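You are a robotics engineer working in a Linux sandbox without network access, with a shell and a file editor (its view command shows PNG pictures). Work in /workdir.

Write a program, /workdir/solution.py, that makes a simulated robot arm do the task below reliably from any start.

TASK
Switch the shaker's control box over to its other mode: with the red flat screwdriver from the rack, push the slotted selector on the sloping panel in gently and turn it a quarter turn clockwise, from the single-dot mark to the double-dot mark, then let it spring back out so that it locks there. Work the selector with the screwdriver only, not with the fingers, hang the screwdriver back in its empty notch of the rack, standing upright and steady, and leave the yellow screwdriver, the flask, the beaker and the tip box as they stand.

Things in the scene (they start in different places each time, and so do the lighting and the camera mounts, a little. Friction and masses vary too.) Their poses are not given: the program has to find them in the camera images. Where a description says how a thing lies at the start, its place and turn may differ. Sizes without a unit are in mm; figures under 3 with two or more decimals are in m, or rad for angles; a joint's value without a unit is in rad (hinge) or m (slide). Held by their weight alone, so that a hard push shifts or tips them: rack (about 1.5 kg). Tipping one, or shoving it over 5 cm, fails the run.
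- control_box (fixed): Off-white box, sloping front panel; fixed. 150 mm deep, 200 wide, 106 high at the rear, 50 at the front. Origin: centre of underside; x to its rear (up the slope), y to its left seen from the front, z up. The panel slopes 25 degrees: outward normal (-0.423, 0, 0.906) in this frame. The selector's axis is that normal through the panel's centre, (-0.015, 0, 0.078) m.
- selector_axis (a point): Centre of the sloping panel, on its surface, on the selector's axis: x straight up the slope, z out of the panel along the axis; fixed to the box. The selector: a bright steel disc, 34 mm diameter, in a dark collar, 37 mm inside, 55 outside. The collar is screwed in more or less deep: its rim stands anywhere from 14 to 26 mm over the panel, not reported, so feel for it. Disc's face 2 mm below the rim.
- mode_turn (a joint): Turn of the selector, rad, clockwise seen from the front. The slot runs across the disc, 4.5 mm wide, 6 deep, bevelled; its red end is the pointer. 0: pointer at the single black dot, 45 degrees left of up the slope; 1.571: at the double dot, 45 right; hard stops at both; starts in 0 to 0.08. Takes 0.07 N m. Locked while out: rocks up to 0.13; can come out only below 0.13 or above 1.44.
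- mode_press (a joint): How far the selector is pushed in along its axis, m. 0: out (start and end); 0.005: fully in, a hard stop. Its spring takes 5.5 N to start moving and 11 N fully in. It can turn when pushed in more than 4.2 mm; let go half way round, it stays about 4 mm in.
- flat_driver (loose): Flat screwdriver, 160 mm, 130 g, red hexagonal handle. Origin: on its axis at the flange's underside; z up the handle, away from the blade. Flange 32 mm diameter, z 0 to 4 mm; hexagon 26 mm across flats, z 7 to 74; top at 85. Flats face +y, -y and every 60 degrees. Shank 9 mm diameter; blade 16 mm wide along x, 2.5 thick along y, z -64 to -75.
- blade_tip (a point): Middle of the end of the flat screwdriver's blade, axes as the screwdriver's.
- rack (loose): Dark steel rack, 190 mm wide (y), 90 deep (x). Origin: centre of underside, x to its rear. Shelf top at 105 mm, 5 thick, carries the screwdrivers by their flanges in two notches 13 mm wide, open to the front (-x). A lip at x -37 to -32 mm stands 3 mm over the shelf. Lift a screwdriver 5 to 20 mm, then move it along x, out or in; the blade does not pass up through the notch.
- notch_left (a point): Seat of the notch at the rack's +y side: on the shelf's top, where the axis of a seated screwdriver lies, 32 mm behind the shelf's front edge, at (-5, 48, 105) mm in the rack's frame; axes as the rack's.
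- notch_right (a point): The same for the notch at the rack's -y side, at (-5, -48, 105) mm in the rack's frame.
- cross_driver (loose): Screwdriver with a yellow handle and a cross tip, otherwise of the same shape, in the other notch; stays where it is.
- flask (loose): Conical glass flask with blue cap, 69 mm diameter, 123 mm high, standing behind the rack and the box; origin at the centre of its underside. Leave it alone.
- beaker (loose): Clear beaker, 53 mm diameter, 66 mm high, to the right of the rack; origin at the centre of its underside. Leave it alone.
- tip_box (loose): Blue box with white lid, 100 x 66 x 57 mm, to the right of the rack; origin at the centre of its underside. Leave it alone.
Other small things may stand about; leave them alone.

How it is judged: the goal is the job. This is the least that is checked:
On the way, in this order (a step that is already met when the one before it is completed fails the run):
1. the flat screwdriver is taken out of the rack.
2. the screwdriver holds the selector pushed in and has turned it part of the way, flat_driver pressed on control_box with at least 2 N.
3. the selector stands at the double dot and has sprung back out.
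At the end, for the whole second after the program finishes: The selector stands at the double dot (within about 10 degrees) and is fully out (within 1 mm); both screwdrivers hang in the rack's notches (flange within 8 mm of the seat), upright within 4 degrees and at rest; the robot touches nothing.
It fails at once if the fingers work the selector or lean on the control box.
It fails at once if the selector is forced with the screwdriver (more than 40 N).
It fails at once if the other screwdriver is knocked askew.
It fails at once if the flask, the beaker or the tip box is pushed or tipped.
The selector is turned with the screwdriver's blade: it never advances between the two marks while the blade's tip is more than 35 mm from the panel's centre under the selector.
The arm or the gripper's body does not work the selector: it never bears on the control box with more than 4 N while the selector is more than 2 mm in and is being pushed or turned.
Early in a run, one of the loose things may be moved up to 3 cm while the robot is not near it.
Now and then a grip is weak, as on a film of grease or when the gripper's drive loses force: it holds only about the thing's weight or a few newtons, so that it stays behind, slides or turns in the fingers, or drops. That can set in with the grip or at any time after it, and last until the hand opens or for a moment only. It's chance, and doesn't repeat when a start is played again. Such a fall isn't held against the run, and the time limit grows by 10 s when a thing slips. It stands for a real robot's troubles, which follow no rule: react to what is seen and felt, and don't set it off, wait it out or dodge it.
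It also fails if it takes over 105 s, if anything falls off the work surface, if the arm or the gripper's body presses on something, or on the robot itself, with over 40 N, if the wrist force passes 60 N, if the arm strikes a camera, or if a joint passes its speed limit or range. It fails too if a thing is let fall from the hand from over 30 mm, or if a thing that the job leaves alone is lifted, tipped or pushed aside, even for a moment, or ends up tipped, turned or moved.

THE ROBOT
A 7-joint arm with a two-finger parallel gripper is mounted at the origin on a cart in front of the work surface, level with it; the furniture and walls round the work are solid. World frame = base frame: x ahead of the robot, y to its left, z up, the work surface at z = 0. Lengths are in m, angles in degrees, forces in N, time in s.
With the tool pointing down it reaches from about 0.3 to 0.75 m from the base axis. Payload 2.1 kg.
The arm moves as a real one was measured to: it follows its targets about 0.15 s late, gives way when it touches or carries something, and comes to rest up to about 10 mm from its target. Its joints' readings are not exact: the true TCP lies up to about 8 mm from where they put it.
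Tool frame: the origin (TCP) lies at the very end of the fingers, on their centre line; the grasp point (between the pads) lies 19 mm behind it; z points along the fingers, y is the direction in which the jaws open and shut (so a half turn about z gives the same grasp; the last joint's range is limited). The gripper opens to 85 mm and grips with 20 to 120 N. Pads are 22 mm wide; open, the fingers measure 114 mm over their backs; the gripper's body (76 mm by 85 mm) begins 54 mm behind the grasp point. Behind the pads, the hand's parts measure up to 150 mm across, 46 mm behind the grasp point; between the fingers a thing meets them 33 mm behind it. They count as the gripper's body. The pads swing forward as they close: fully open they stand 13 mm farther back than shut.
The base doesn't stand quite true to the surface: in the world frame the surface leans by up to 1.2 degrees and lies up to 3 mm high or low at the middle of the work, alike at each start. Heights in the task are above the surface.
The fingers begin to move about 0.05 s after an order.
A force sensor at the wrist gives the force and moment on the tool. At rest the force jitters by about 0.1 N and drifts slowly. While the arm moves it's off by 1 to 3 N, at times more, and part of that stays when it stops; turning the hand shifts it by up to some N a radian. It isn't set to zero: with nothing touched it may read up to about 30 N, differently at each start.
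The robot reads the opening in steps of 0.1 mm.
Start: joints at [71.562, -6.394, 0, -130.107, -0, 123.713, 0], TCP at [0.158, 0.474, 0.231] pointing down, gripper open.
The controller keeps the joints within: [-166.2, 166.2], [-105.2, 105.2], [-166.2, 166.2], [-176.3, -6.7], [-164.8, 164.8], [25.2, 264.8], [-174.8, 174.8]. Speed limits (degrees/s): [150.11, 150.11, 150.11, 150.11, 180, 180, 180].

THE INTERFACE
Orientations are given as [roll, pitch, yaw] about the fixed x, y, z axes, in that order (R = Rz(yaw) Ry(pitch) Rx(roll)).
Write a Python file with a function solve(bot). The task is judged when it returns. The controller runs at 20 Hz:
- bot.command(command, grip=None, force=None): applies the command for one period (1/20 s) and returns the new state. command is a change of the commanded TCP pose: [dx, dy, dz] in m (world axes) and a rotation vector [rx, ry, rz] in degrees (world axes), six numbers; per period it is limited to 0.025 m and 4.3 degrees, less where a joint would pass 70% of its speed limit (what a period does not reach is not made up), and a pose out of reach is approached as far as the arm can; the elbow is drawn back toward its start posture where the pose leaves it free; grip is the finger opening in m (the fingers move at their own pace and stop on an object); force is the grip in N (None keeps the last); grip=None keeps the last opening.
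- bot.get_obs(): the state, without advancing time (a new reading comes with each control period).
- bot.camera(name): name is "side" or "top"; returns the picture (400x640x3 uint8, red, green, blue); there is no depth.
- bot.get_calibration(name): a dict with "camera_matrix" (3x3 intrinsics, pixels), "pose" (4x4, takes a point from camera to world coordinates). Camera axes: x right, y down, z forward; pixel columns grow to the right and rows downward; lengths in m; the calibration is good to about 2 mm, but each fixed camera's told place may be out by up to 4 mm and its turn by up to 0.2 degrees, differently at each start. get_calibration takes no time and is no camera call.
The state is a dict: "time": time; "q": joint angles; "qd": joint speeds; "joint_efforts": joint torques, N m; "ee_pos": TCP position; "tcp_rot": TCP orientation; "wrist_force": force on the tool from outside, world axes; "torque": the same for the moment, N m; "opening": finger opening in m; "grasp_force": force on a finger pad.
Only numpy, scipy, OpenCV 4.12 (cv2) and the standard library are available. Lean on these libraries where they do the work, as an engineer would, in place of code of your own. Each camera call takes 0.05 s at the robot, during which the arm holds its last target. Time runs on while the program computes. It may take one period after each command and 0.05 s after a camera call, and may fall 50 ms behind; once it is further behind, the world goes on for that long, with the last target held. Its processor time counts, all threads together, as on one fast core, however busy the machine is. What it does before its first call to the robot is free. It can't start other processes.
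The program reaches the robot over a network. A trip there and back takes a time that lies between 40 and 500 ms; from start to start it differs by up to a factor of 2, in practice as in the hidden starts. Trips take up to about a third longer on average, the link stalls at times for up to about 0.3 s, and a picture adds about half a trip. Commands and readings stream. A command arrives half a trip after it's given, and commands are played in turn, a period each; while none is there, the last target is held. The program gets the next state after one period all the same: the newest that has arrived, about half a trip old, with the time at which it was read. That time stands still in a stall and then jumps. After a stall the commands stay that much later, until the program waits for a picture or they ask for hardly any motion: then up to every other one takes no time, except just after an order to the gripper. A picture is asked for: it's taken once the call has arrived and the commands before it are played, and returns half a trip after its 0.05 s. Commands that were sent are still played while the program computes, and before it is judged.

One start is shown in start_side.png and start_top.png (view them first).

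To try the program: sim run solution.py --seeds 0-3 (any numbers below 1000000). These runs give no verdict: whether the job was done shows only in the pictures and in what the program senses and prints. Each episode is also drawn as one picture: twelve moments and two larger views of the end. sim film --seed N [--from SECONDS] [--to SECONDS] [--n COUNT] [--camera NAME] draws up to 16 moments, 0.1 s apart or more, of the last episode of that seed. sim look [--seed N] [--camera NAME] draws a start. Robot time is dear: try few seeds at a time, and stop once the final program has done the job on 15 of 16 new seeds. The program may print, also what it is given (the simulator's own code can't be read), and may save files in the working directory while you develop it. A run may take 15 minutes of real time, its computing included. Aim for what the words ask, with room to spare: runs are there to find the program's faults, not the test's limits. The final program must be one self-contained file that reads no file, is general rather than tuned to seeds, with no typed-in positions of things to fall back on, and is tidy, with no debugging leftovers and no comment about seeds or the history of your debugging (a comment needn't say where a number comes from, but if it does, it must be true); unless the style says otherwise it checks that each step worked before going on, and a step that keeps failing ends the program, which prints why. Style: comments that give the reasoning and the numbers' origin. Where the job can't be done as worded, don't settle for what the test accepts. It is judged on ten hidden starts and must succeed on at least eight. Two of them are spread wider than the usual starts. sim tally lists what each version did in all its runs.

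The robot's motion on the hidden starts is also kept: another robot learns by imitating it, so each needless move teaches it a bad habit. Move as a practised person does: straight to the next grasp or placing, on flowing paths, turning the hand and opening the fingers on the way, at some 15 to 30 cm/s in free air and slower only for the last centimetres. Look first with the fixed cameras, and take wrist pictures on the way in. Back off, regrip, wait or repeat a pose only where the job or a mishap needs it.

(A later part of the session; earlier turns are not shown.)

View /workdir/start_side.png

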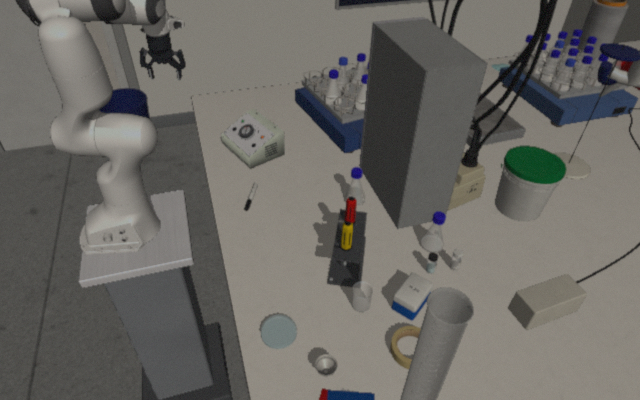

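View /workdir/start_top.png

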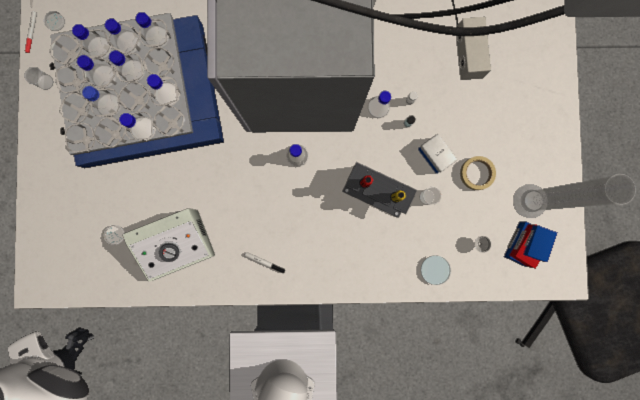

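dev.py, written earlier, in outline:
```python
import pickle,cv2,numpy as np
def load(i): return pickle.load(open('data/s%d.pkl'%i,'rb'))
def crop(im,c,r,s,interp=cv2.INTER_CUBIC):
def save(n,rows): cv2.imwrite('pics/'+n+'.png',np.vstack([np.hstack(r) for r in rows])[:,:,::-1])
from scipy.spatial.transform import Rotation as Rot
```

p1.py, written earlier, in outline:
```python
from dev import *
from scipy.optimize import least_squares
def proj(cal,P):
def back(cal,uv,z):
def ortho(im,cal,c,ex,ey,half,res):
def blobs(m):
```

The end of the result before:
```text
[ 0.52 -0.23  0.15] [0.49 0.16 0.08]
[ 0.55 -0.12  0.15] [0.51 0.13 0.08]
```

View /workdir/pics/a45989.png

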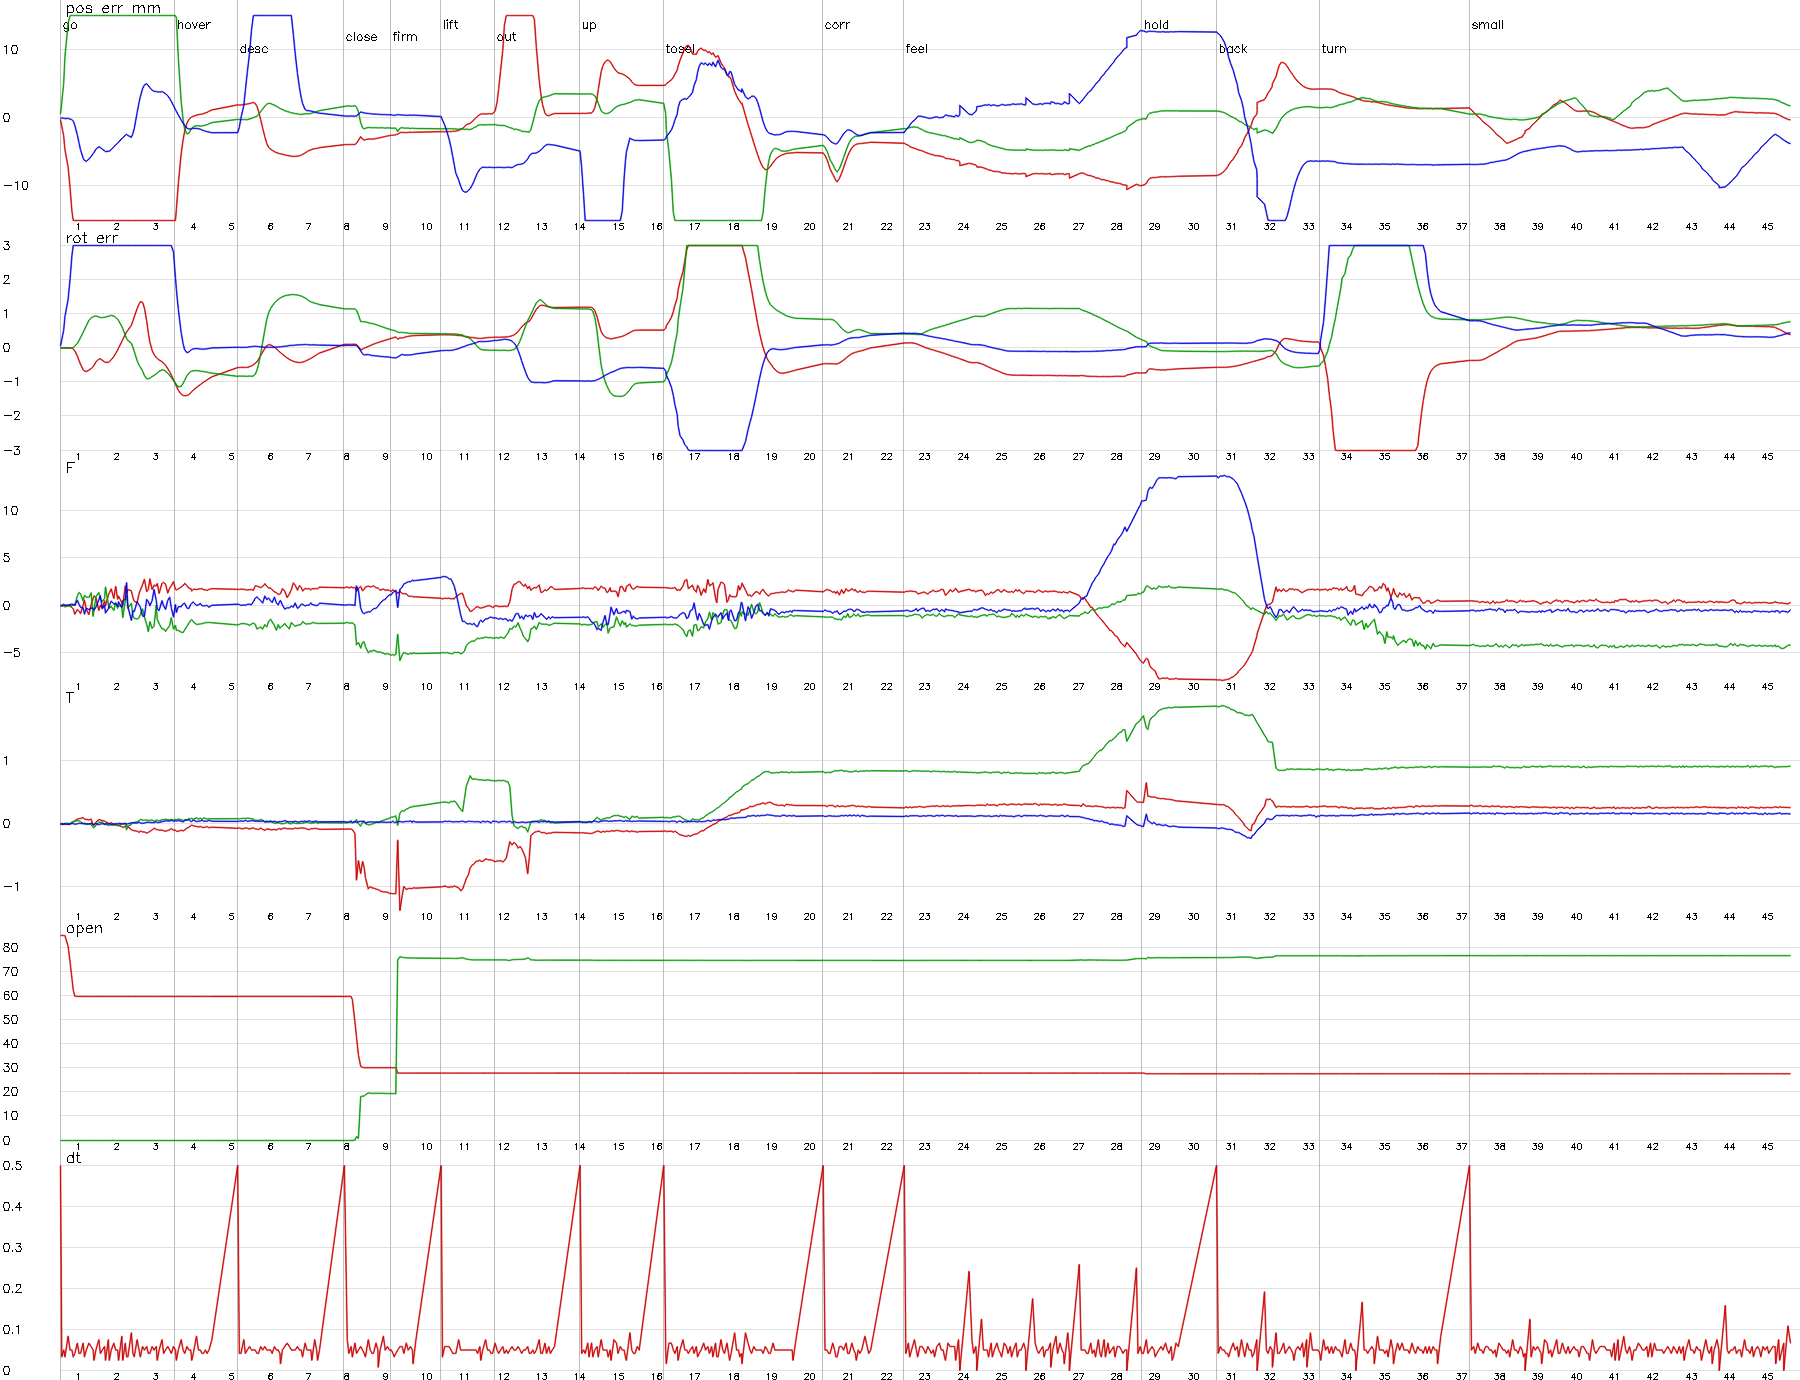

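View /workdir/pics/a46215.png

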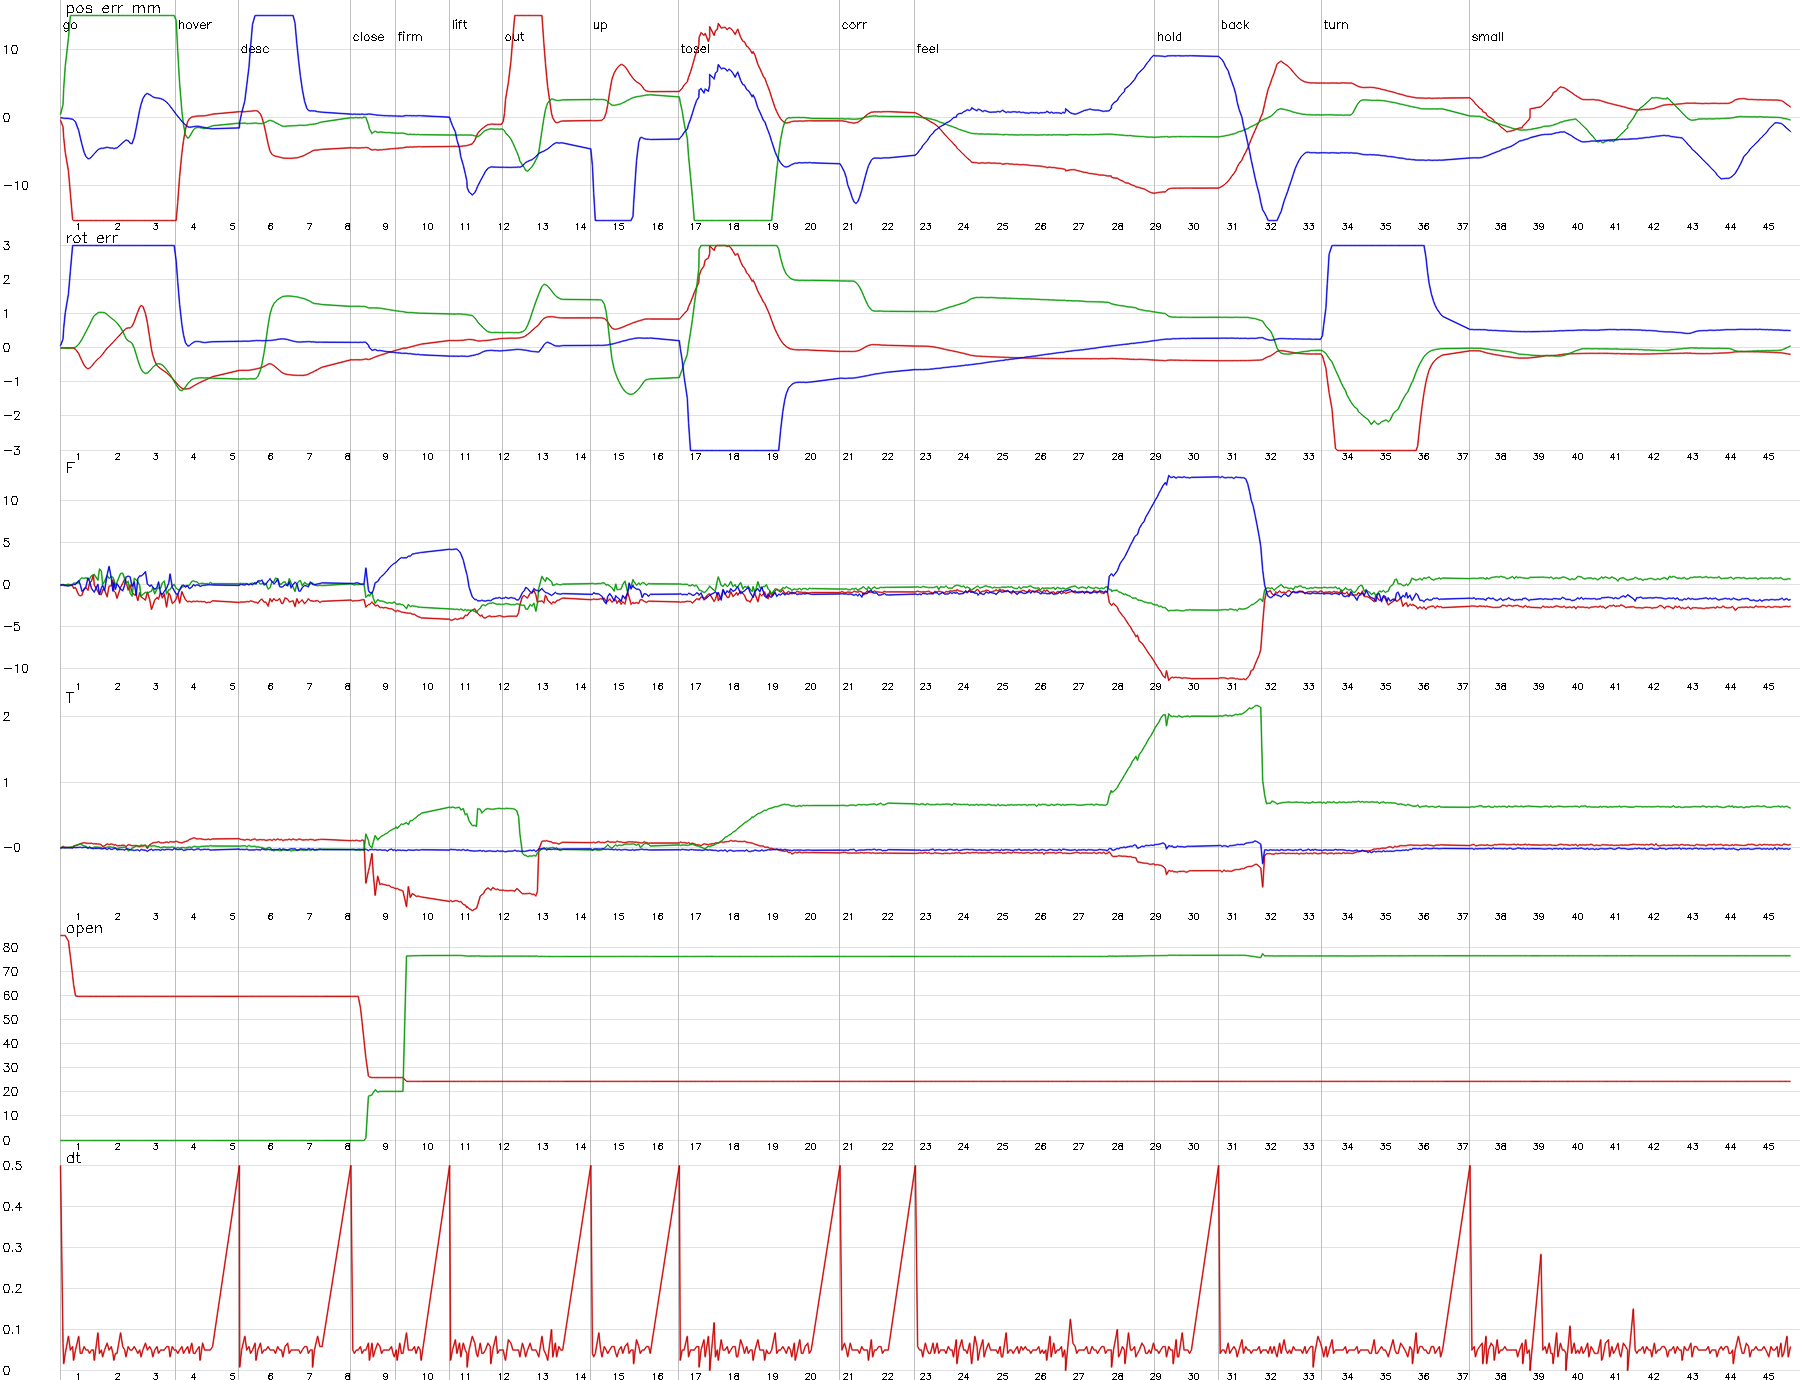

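```bash
cd /workdir; cat > a2.py <<'E'
from dev import *
from p1 import proj
for f in ('45989','46215'):
    d=pickle.load(open('data/e1_%s.pkl'%f,'rb')); P=d['pics']
    def c(p,n):
        o=p['obs']; R=Rot.from_euler('xyz',o['tcp_rot'],degrees=True)
        return crop(p[n],proj(d[n+'_cal'],o['ee_pos']+R.apply([0,0,.03])),40,6)
    print([p['tag'] for p in P])
    save('b'+f,[[c(P[i],'side') for i in (0,1,2,3)],[c(P[i],'side') for i in (4,6,7,8)],[c(P[i],'top') for i in (5,6,7,8)]])
E
python3 a2.py
```

View /workdir/pics/b45989.png

View /workdir/pics/b46215.png

```text
['hover', 'desc', 'firm', 'out', 'up', 'tosel', 'corr', 'hold', 'turn']
['hover', 'desc', 'firm', 'out', 'up', 'tosel', 'corr', 'hold', 'turn']
```

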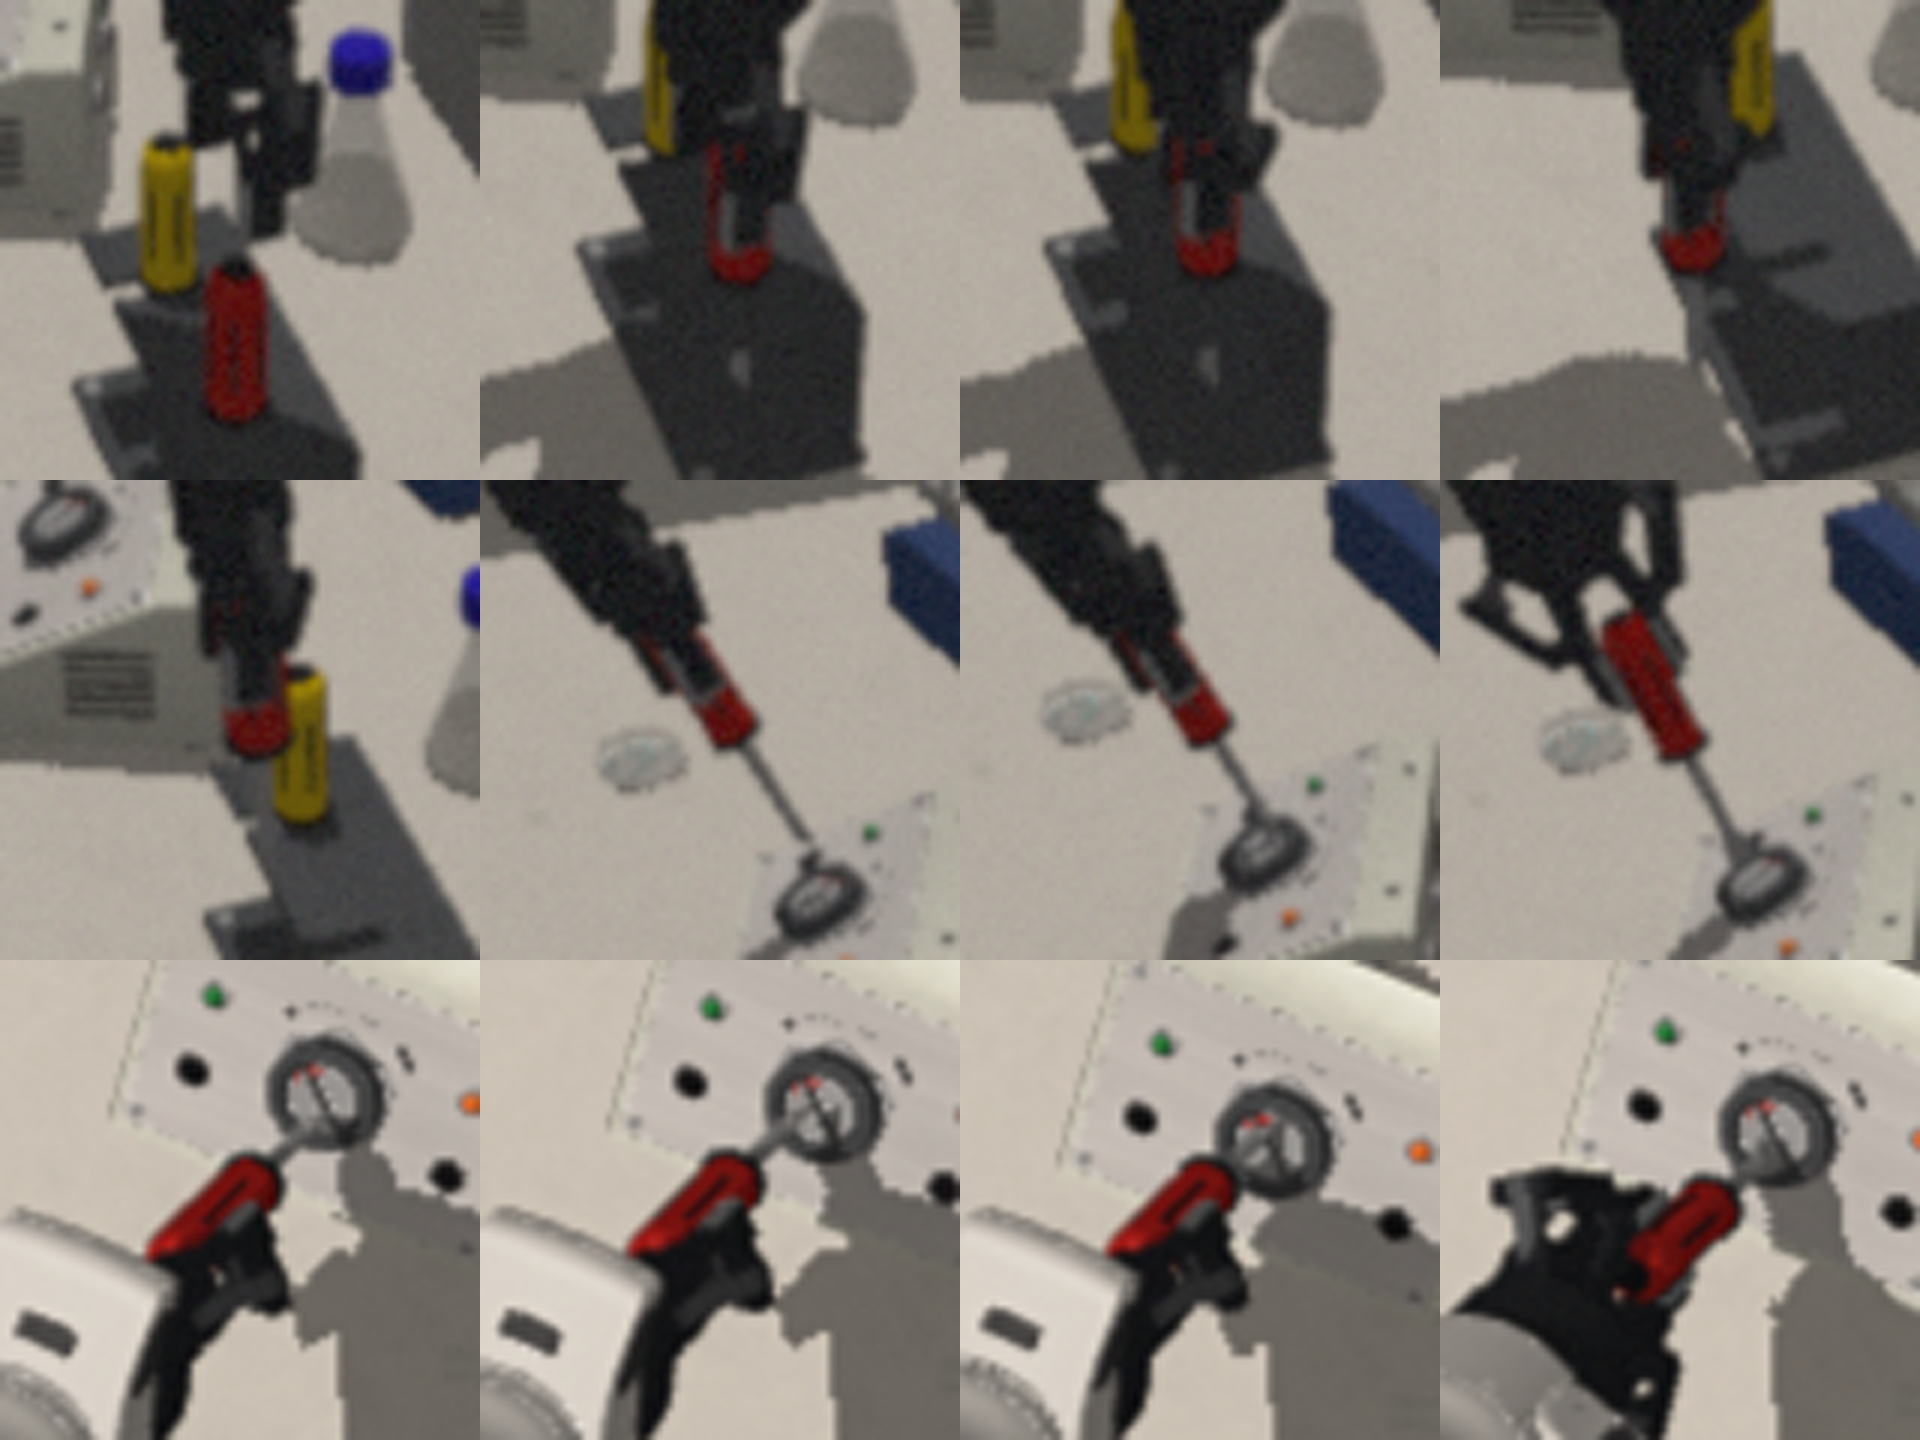

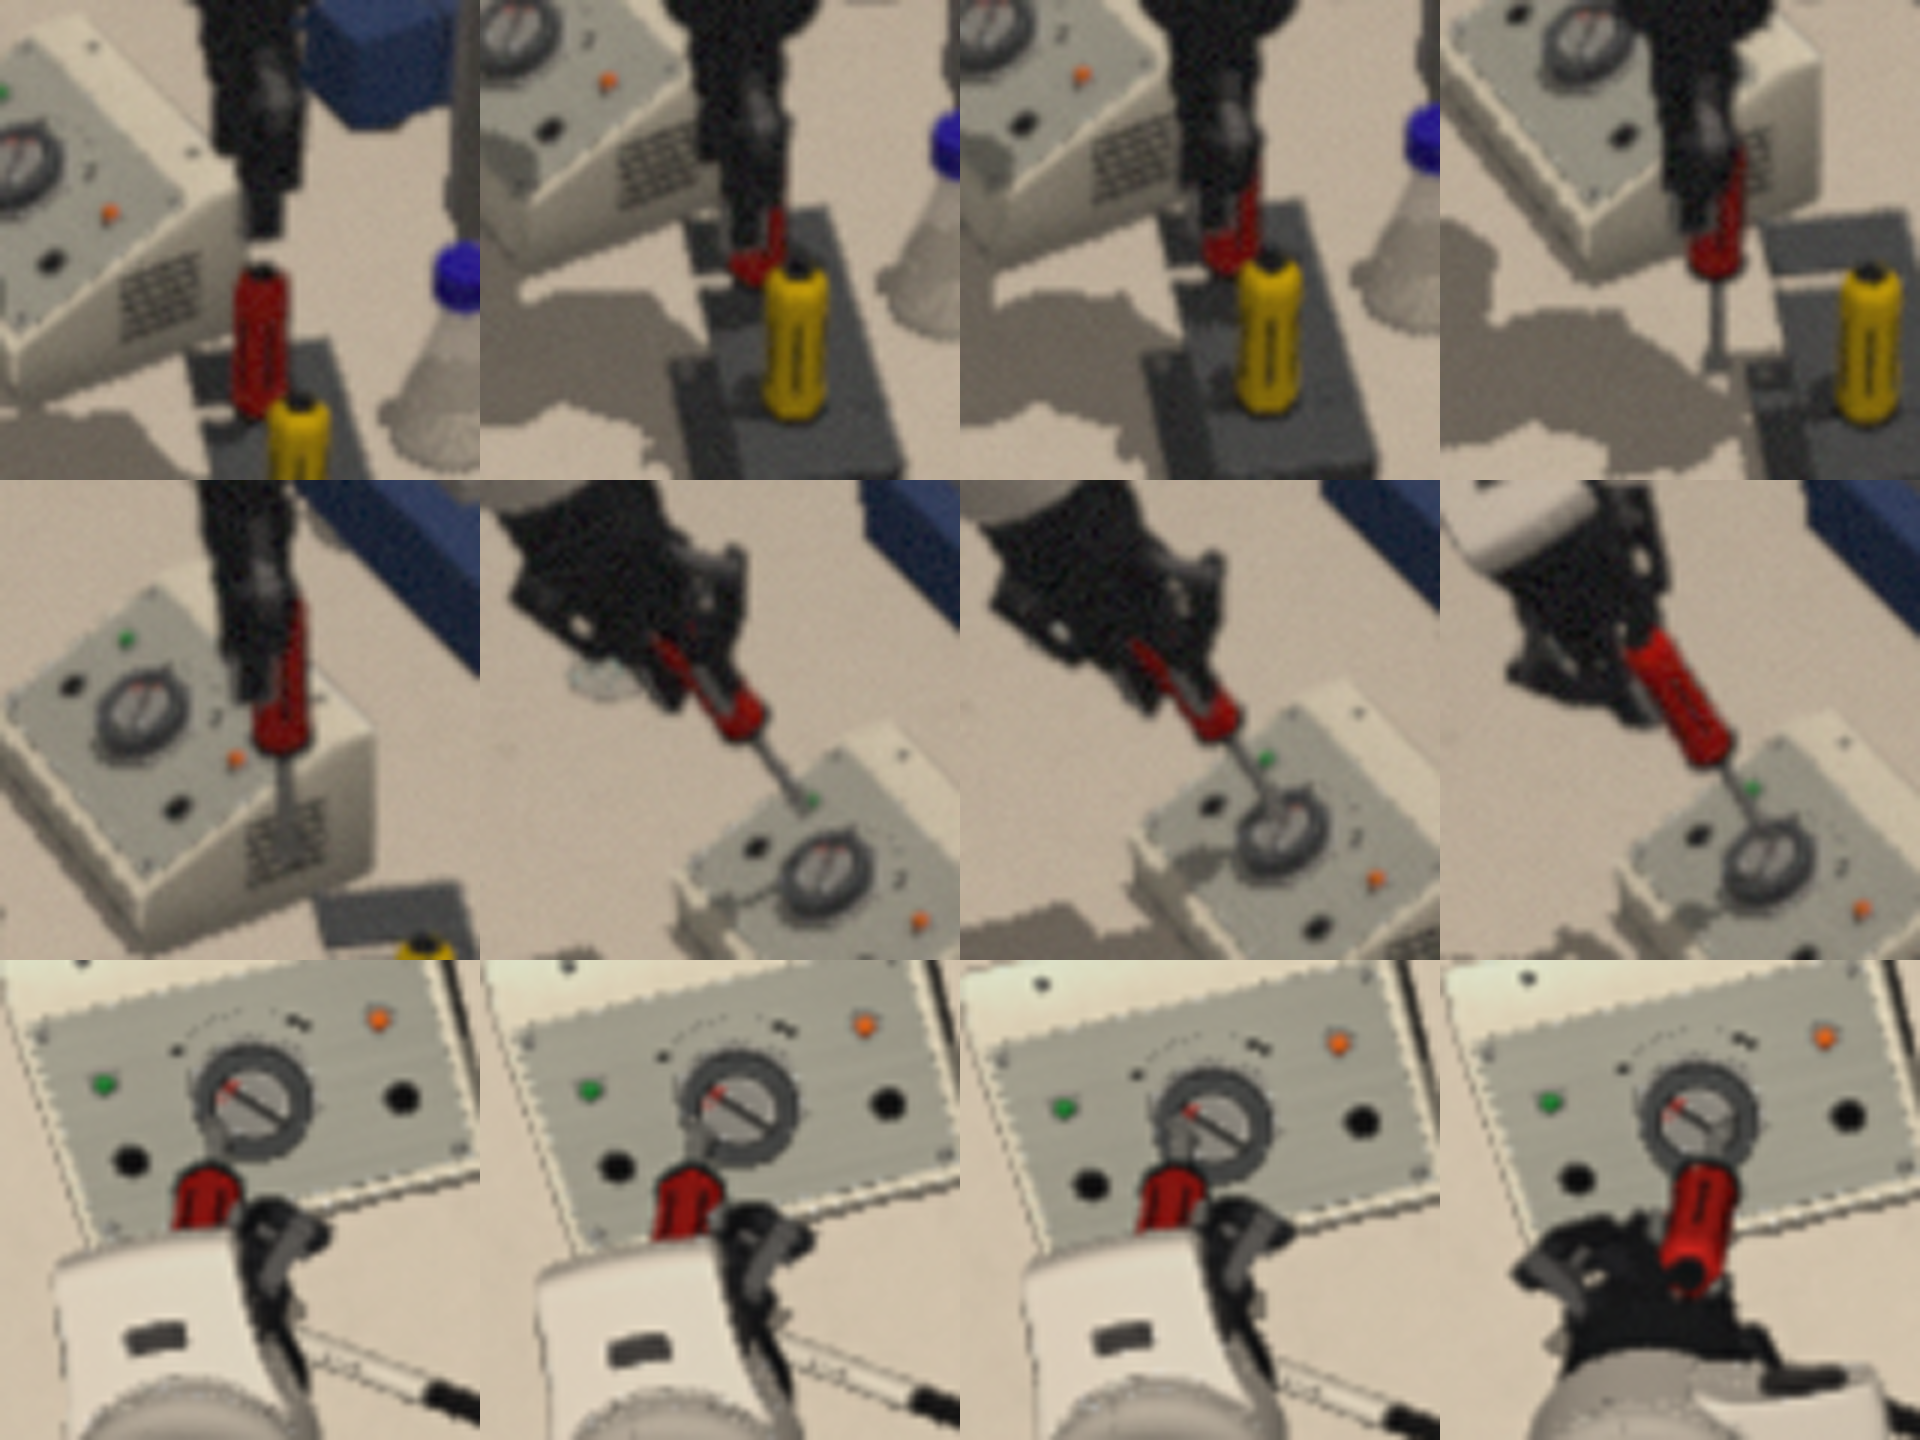

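```bash
cd /workdir; cat > v1.py <<'E'
from dev import *
from p1 import rough
from scipy.optimize import least_squares
import time
class View:
    def __init__(s,im,cal):
        s.im=im.astype(np.float32); s.K=cal['camera_matrix']; s.R=cal['pose'][:3,:3]; s.eye=cal['pose'][:3,3]; s.shift=np.zeros(2)
    def project(s,P):
        c=(P-s.eye)@s.R
        return c[...,:2]/c[...,2:]*s.K[0,0]+s.K[:2,2]+s.shift
def ring(r,z,n=16,x=0,y=0,ph=0):
    a=np.arange(n)*2*np.pi/n+ph
    return np.c_[x+r*np.cos(a),y+r*np.sin(a),np.full(n,z)]
def cyl(r,z0,z1,**k): return np.vstack([ring(r,z0,**k),ring(r,z1,**k)])
def brick(x,y,z): return np.array([[a,b,c] for a in x for b in y for c in z],float)
class Patch:
    def __init__(s,view,shapes,margin=2.5,blur=.7):
        s.v=view; s.blur=blur; uv=view.project(np.vstack(shapes))
        lo=np.maximum(np.floor(uv.min(0)-margin-2),0).astype(int); hi=np.minimum(np.ceil(uv.max(0)+margin+3),[640,400]).astype(int)
        s.im=view.im[lo[1]:hi[1],lo[0]:hi[0]]; s.lo=lo; s.h,s.w=s.im.shape[:2]
        y,x=np.mgrid[:s.h,:s.w]; s.g=np.float32([x.ravel(),y.ravel(),np.ones(x.size)])
        s.mask=np.min([s.dist(p) for p in shapes],0)<margin
        s.y=s.im.reshape(-1,3)[s.mask]; s.wt=np.ones(len(s.y),np.float32)
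    def dist(s,P):
        h=cv2.convexHull(np.float32(s.v.project(P)-s.lo))[:,0]
        e=np.roll(h,-1,0)-h; n=e[:,::-1]*np.float32([1,-1])/(np.hypot(*e.T)[:,None]+1e-9)
        return (np.c_[n,-(n*h).sum(1)]@s.g).max(0)
    def basis(s,layers):
        free=np.ones(s.h*s.w,np.float32); A=[]
        for L in layers[::-1]:
            L=L if isinstance(L,list) else [L]
            c=np.clip(.5-np.min([s.dist(p) for p in L],0),0,1)*free; free=free-c; A.append(c)
        A=np.stack(A+[free],1).reshape(s.h,s.w,-1)
        return cv2.GaussianBlur(A,(5,5),s.blur).reshape(s.h*s.w,-1)[s.mask]
    def res(s,layers):
        A=s.basis(layers); Aw=A*s.wt[:,None]
        s.col=np.linalg.solve(Aw.T@A+1e-3*np.eye(A.shape[1]),Aw.T@s.y); s.pred=A@s.col
        return (s.pred-s.y).ravel()
    def show(s,z=8,size=(300,300)):
        p=np.zeros((s.h*s.w,3),np.float32); p[s.mask]=s.pred
        return [cv2.resize(np.uint8(np.clip(i*1.2,0,255)),size,interpolation=cv2.INTER_NEAREST) for i in (s.im,p.reshape(s.h,s.w,3))]
def fit(f,x0,sc,loss='soft_l1',fs=8,n=15):
    x0=np.array(x0,float); sc=np.array(sc,float)
    r=least_squares(lambda u:f(x0+(u-10)*sc),np.full(len(x0),10.),diff_step=.01,loss=loss,f_scale=fs,max_nfev=n,xtol=1e-3,ftol=1e-4)
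    f(x0+(r.x-10)*sc)
    return x0+(r.x-10)*sc,r.cost
def views(d): return [View(d[n],d[n+'_cal']) for n in ('top','side')]
E
cat > c1.py <<'E'
from v1 import *
names='x y z yaw h turn lx ly lz lr kx ky kh kr'.split()
def box(p):
    x,y,z,yaw,h,turn,lx,ly,lz,lr,kx,ky,kh,kr=p[:14]
    R=Rot.from_euler('ZY',[yaw,-np.radians(25)]).as_matrix(); S=Rot.from_euler('z',np.pi/4-turn).as_matrix()
    L=[cyl(lr,0,lz,x=lx,y=ly,n=8),cyl(lr,0,lz,x=lx,y=-ly,n=8),cyl(kr,0,kh,x=kx,y=ky,n=10),cyl(kr,0,kh,x=kx,y=-ky,n=10),cyl(.0277,0,h,n=20),ring(.0277,h,20),ring(.0186,h,20),ring(.017,h-.002,20),brick((-.017,.017),(-.0027,.0027),(h-.002,))@S.T,brick((.010,.016),(-.007,.007),(h-.002,))@S.T]
    return [l@R.T+[x,y,z] for l in L]
rows=[];X=[]
for i in range(16):
    d=load(i); V=views(d); G,O=rough(d)[1][0]; v=G-O; yaw=np.arctan2(-v[0],v[1]); c=(G+O)/2-.018*np.array([np.cos(yaw),np.sin(yaw),0])
    p=np.array([c[0],c[1],.078,yaw,.02,.04,.02,.066,.004,.005,-.02,.066,.004,.008,0,0])
    t=time.process_time()
    for it in range(2):
        P=[Patch(v,box(p),margin=3.5-it) for v in V]
        p0=p.copy(); free=[0,1,3,4,14,15] if it==0 else [0,1,3,4,5,6,7,8,9,10,11,12,13,14,15]
        def f(u):
            q=p0.copy(); q[free]=u; V[1].shift=q[14:]; L=box(q); return np.concatenate([k.res(L) for k in P])
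        sc=np.array([.002,.002,.002,.03,.002,.2]+[.002]*8+[.7,.7])
        p[free],cost=fit(f,p[free],sc[free])
    print(i,p[:14]*1000,p[14:],'%.2f'%(time.process_time()-t),[np.std(k.pred-k.y).round(1) for k in P]); X.append(p)
    if i<4: rows.append(P[0].show(size=(450,300))+P[1].show(size=(450,300)))
print(np.mean(X,0)*1000,np.std(X,0)*1000); save('z',rows)
E
OMP_NUM_THREADS=1 python3 c1.py
```

View /workdir/pics/z.png

```text
0 [501.2  130.58  78.   213.51  14.    79.4   22.75  65.72   0.53   6.09 -18.72  65.66  -2.23   8.06] [2.02 1.54] 1.18 [np.float64(8.4), np.float64(9.6)]
1 [ 491.9   163.1    78.   -390.94   12.87   68.72   22.31   65.68    2.57    5.86  -19.12   65.64   -0.43    8.37] [-1.48  0.77] 1.48 [np.float64(11.6), np.float64(9.9)]
2 [421.41 201.9   78.   370.39  15.74  49.3   22.29  65.58  -1.24   6.22 -18.84  65.56  -1.54   8.15] [0.78 1.11] 1.85 [np.float64(11.0), np.float64(10.3)]
3 [468.7  215.84  78.    80.63  14.54   7.95  22.19  65.18   1.27   6.44 -19.03  65.36  -0.74   8.16] [0.14 0.89] 1.23 [np.float64(12.6), np.float64(9.1)]
4 [491.65 233.34  78.   192.31  19.76  31.74  22.44  65.47   2.34   6.15 -18.58  65.51  -0.     8.37] [-1.02 -0.24] 1.25 [np.float64(17.7), np.float64(16.1)]
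5 [468.07  96.16  78.    44.4   12.16  24.76  21.88  65.36   1.07   6.53 -19.61  65.53  -1.32   8.16] [-0.79 -0.39] 1.34 [np.float64(10.3), np.float64(10.6)]
6 [ 455.86  233.82   78.   -222.33   13.6    54.31   22.41   65.6     0.1     6.35  -18.85   65.67   -2.8     8.03] [ 0.99 -0.49] 1.55 [np.float64(9.5), np.float64(10.1)]
7 [ 522.84  317.77   78.   -144.4    14.54   33.24   22.17   65.42   -0.82    6.62  -18.98   65.28   -2.15    8.05] [-1.08  0.79] 1.33 [np.float64(11.9), np.float64(11.9)]
8 [426.36 240.77  78.   255.04  16.13   8.69  22.57  65.38  -0.66   6.47 -18.69  65.43  -1.89   7.89] [-3.23  0.72] 1.97 [np.float64(12.7), np.float64(11.9)]
9 [502.63 295.64  78.   111.2   14.06  46.41  22.1   65.28   0.67   6.57 -19.43  65.41  -1.27   8.21] [0.96 1.83] 1.25 [np.float64(13.5), np.float64(9.4)]
10 [ 457.85  125.93   78.   -244.34   18.91   41.67   21.92   65.52    1.18    6.62  -19.67   65.78   -1.79    8.57] [-1.14 -0.76] 1.75 [np.float64(8.6), np.float64(6.8)]
11 [476.32 263.75  78.    42.87  14.56  -0.88  21.54  65.53  -0.94   5.97 -18.11  65.42  -0.77   8.34] [ 1.16 -0.64] 1.33 [np.float64(12.8), np.float64(8.7)]
12 [456.77 157.95  78.   -78.11  10.88  36.87  22.34  65.46   1.38   6.55 -19.29  65.55  -1.54   8.29] [-1.64  1.17] 1.84 [np.float64(10.2), np.float64(10.3)]
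13 [ 531.71  135.18   78.   -206.97   17.71   14.42   22.71   65.64    1.08    6.18  -18.98   65.79   -2.15    8.2 ] [-1.33  0.21] 1.39 [np.float64(9.1), np.float64(11.4)]
14 [489.61 143.12  78.   291.59  11.05   8.71  21.79  65.54   2.21   6.22 -20.18  65.66  -0.13   8.48] [0.45 1.83] 1.48 [np.float64(9.7), np.float64(6.8)]
15 [ 486.45  108.76   78.   -235.51   15.26   59.84   22.4    65.52   -4.26    5.8   -18.99   65.85   -5.86    7.51] [-0.03  0.4 ] 1.38 [np.float64(9.7), np.float64(9.8)]
[ 478.08  191.47   78.      4.96   14.74   35.32   22.24   65.49    0.4     6.29  -19.07   65.57   -1.66    8.18 -326.69  545.69] [  29.61   66.18    0.    220.7     2.45   22.94    0.32    0.14    1.66    0.26    0.47    0.16    1.33    0.24 1315.96  830.2 ]
```

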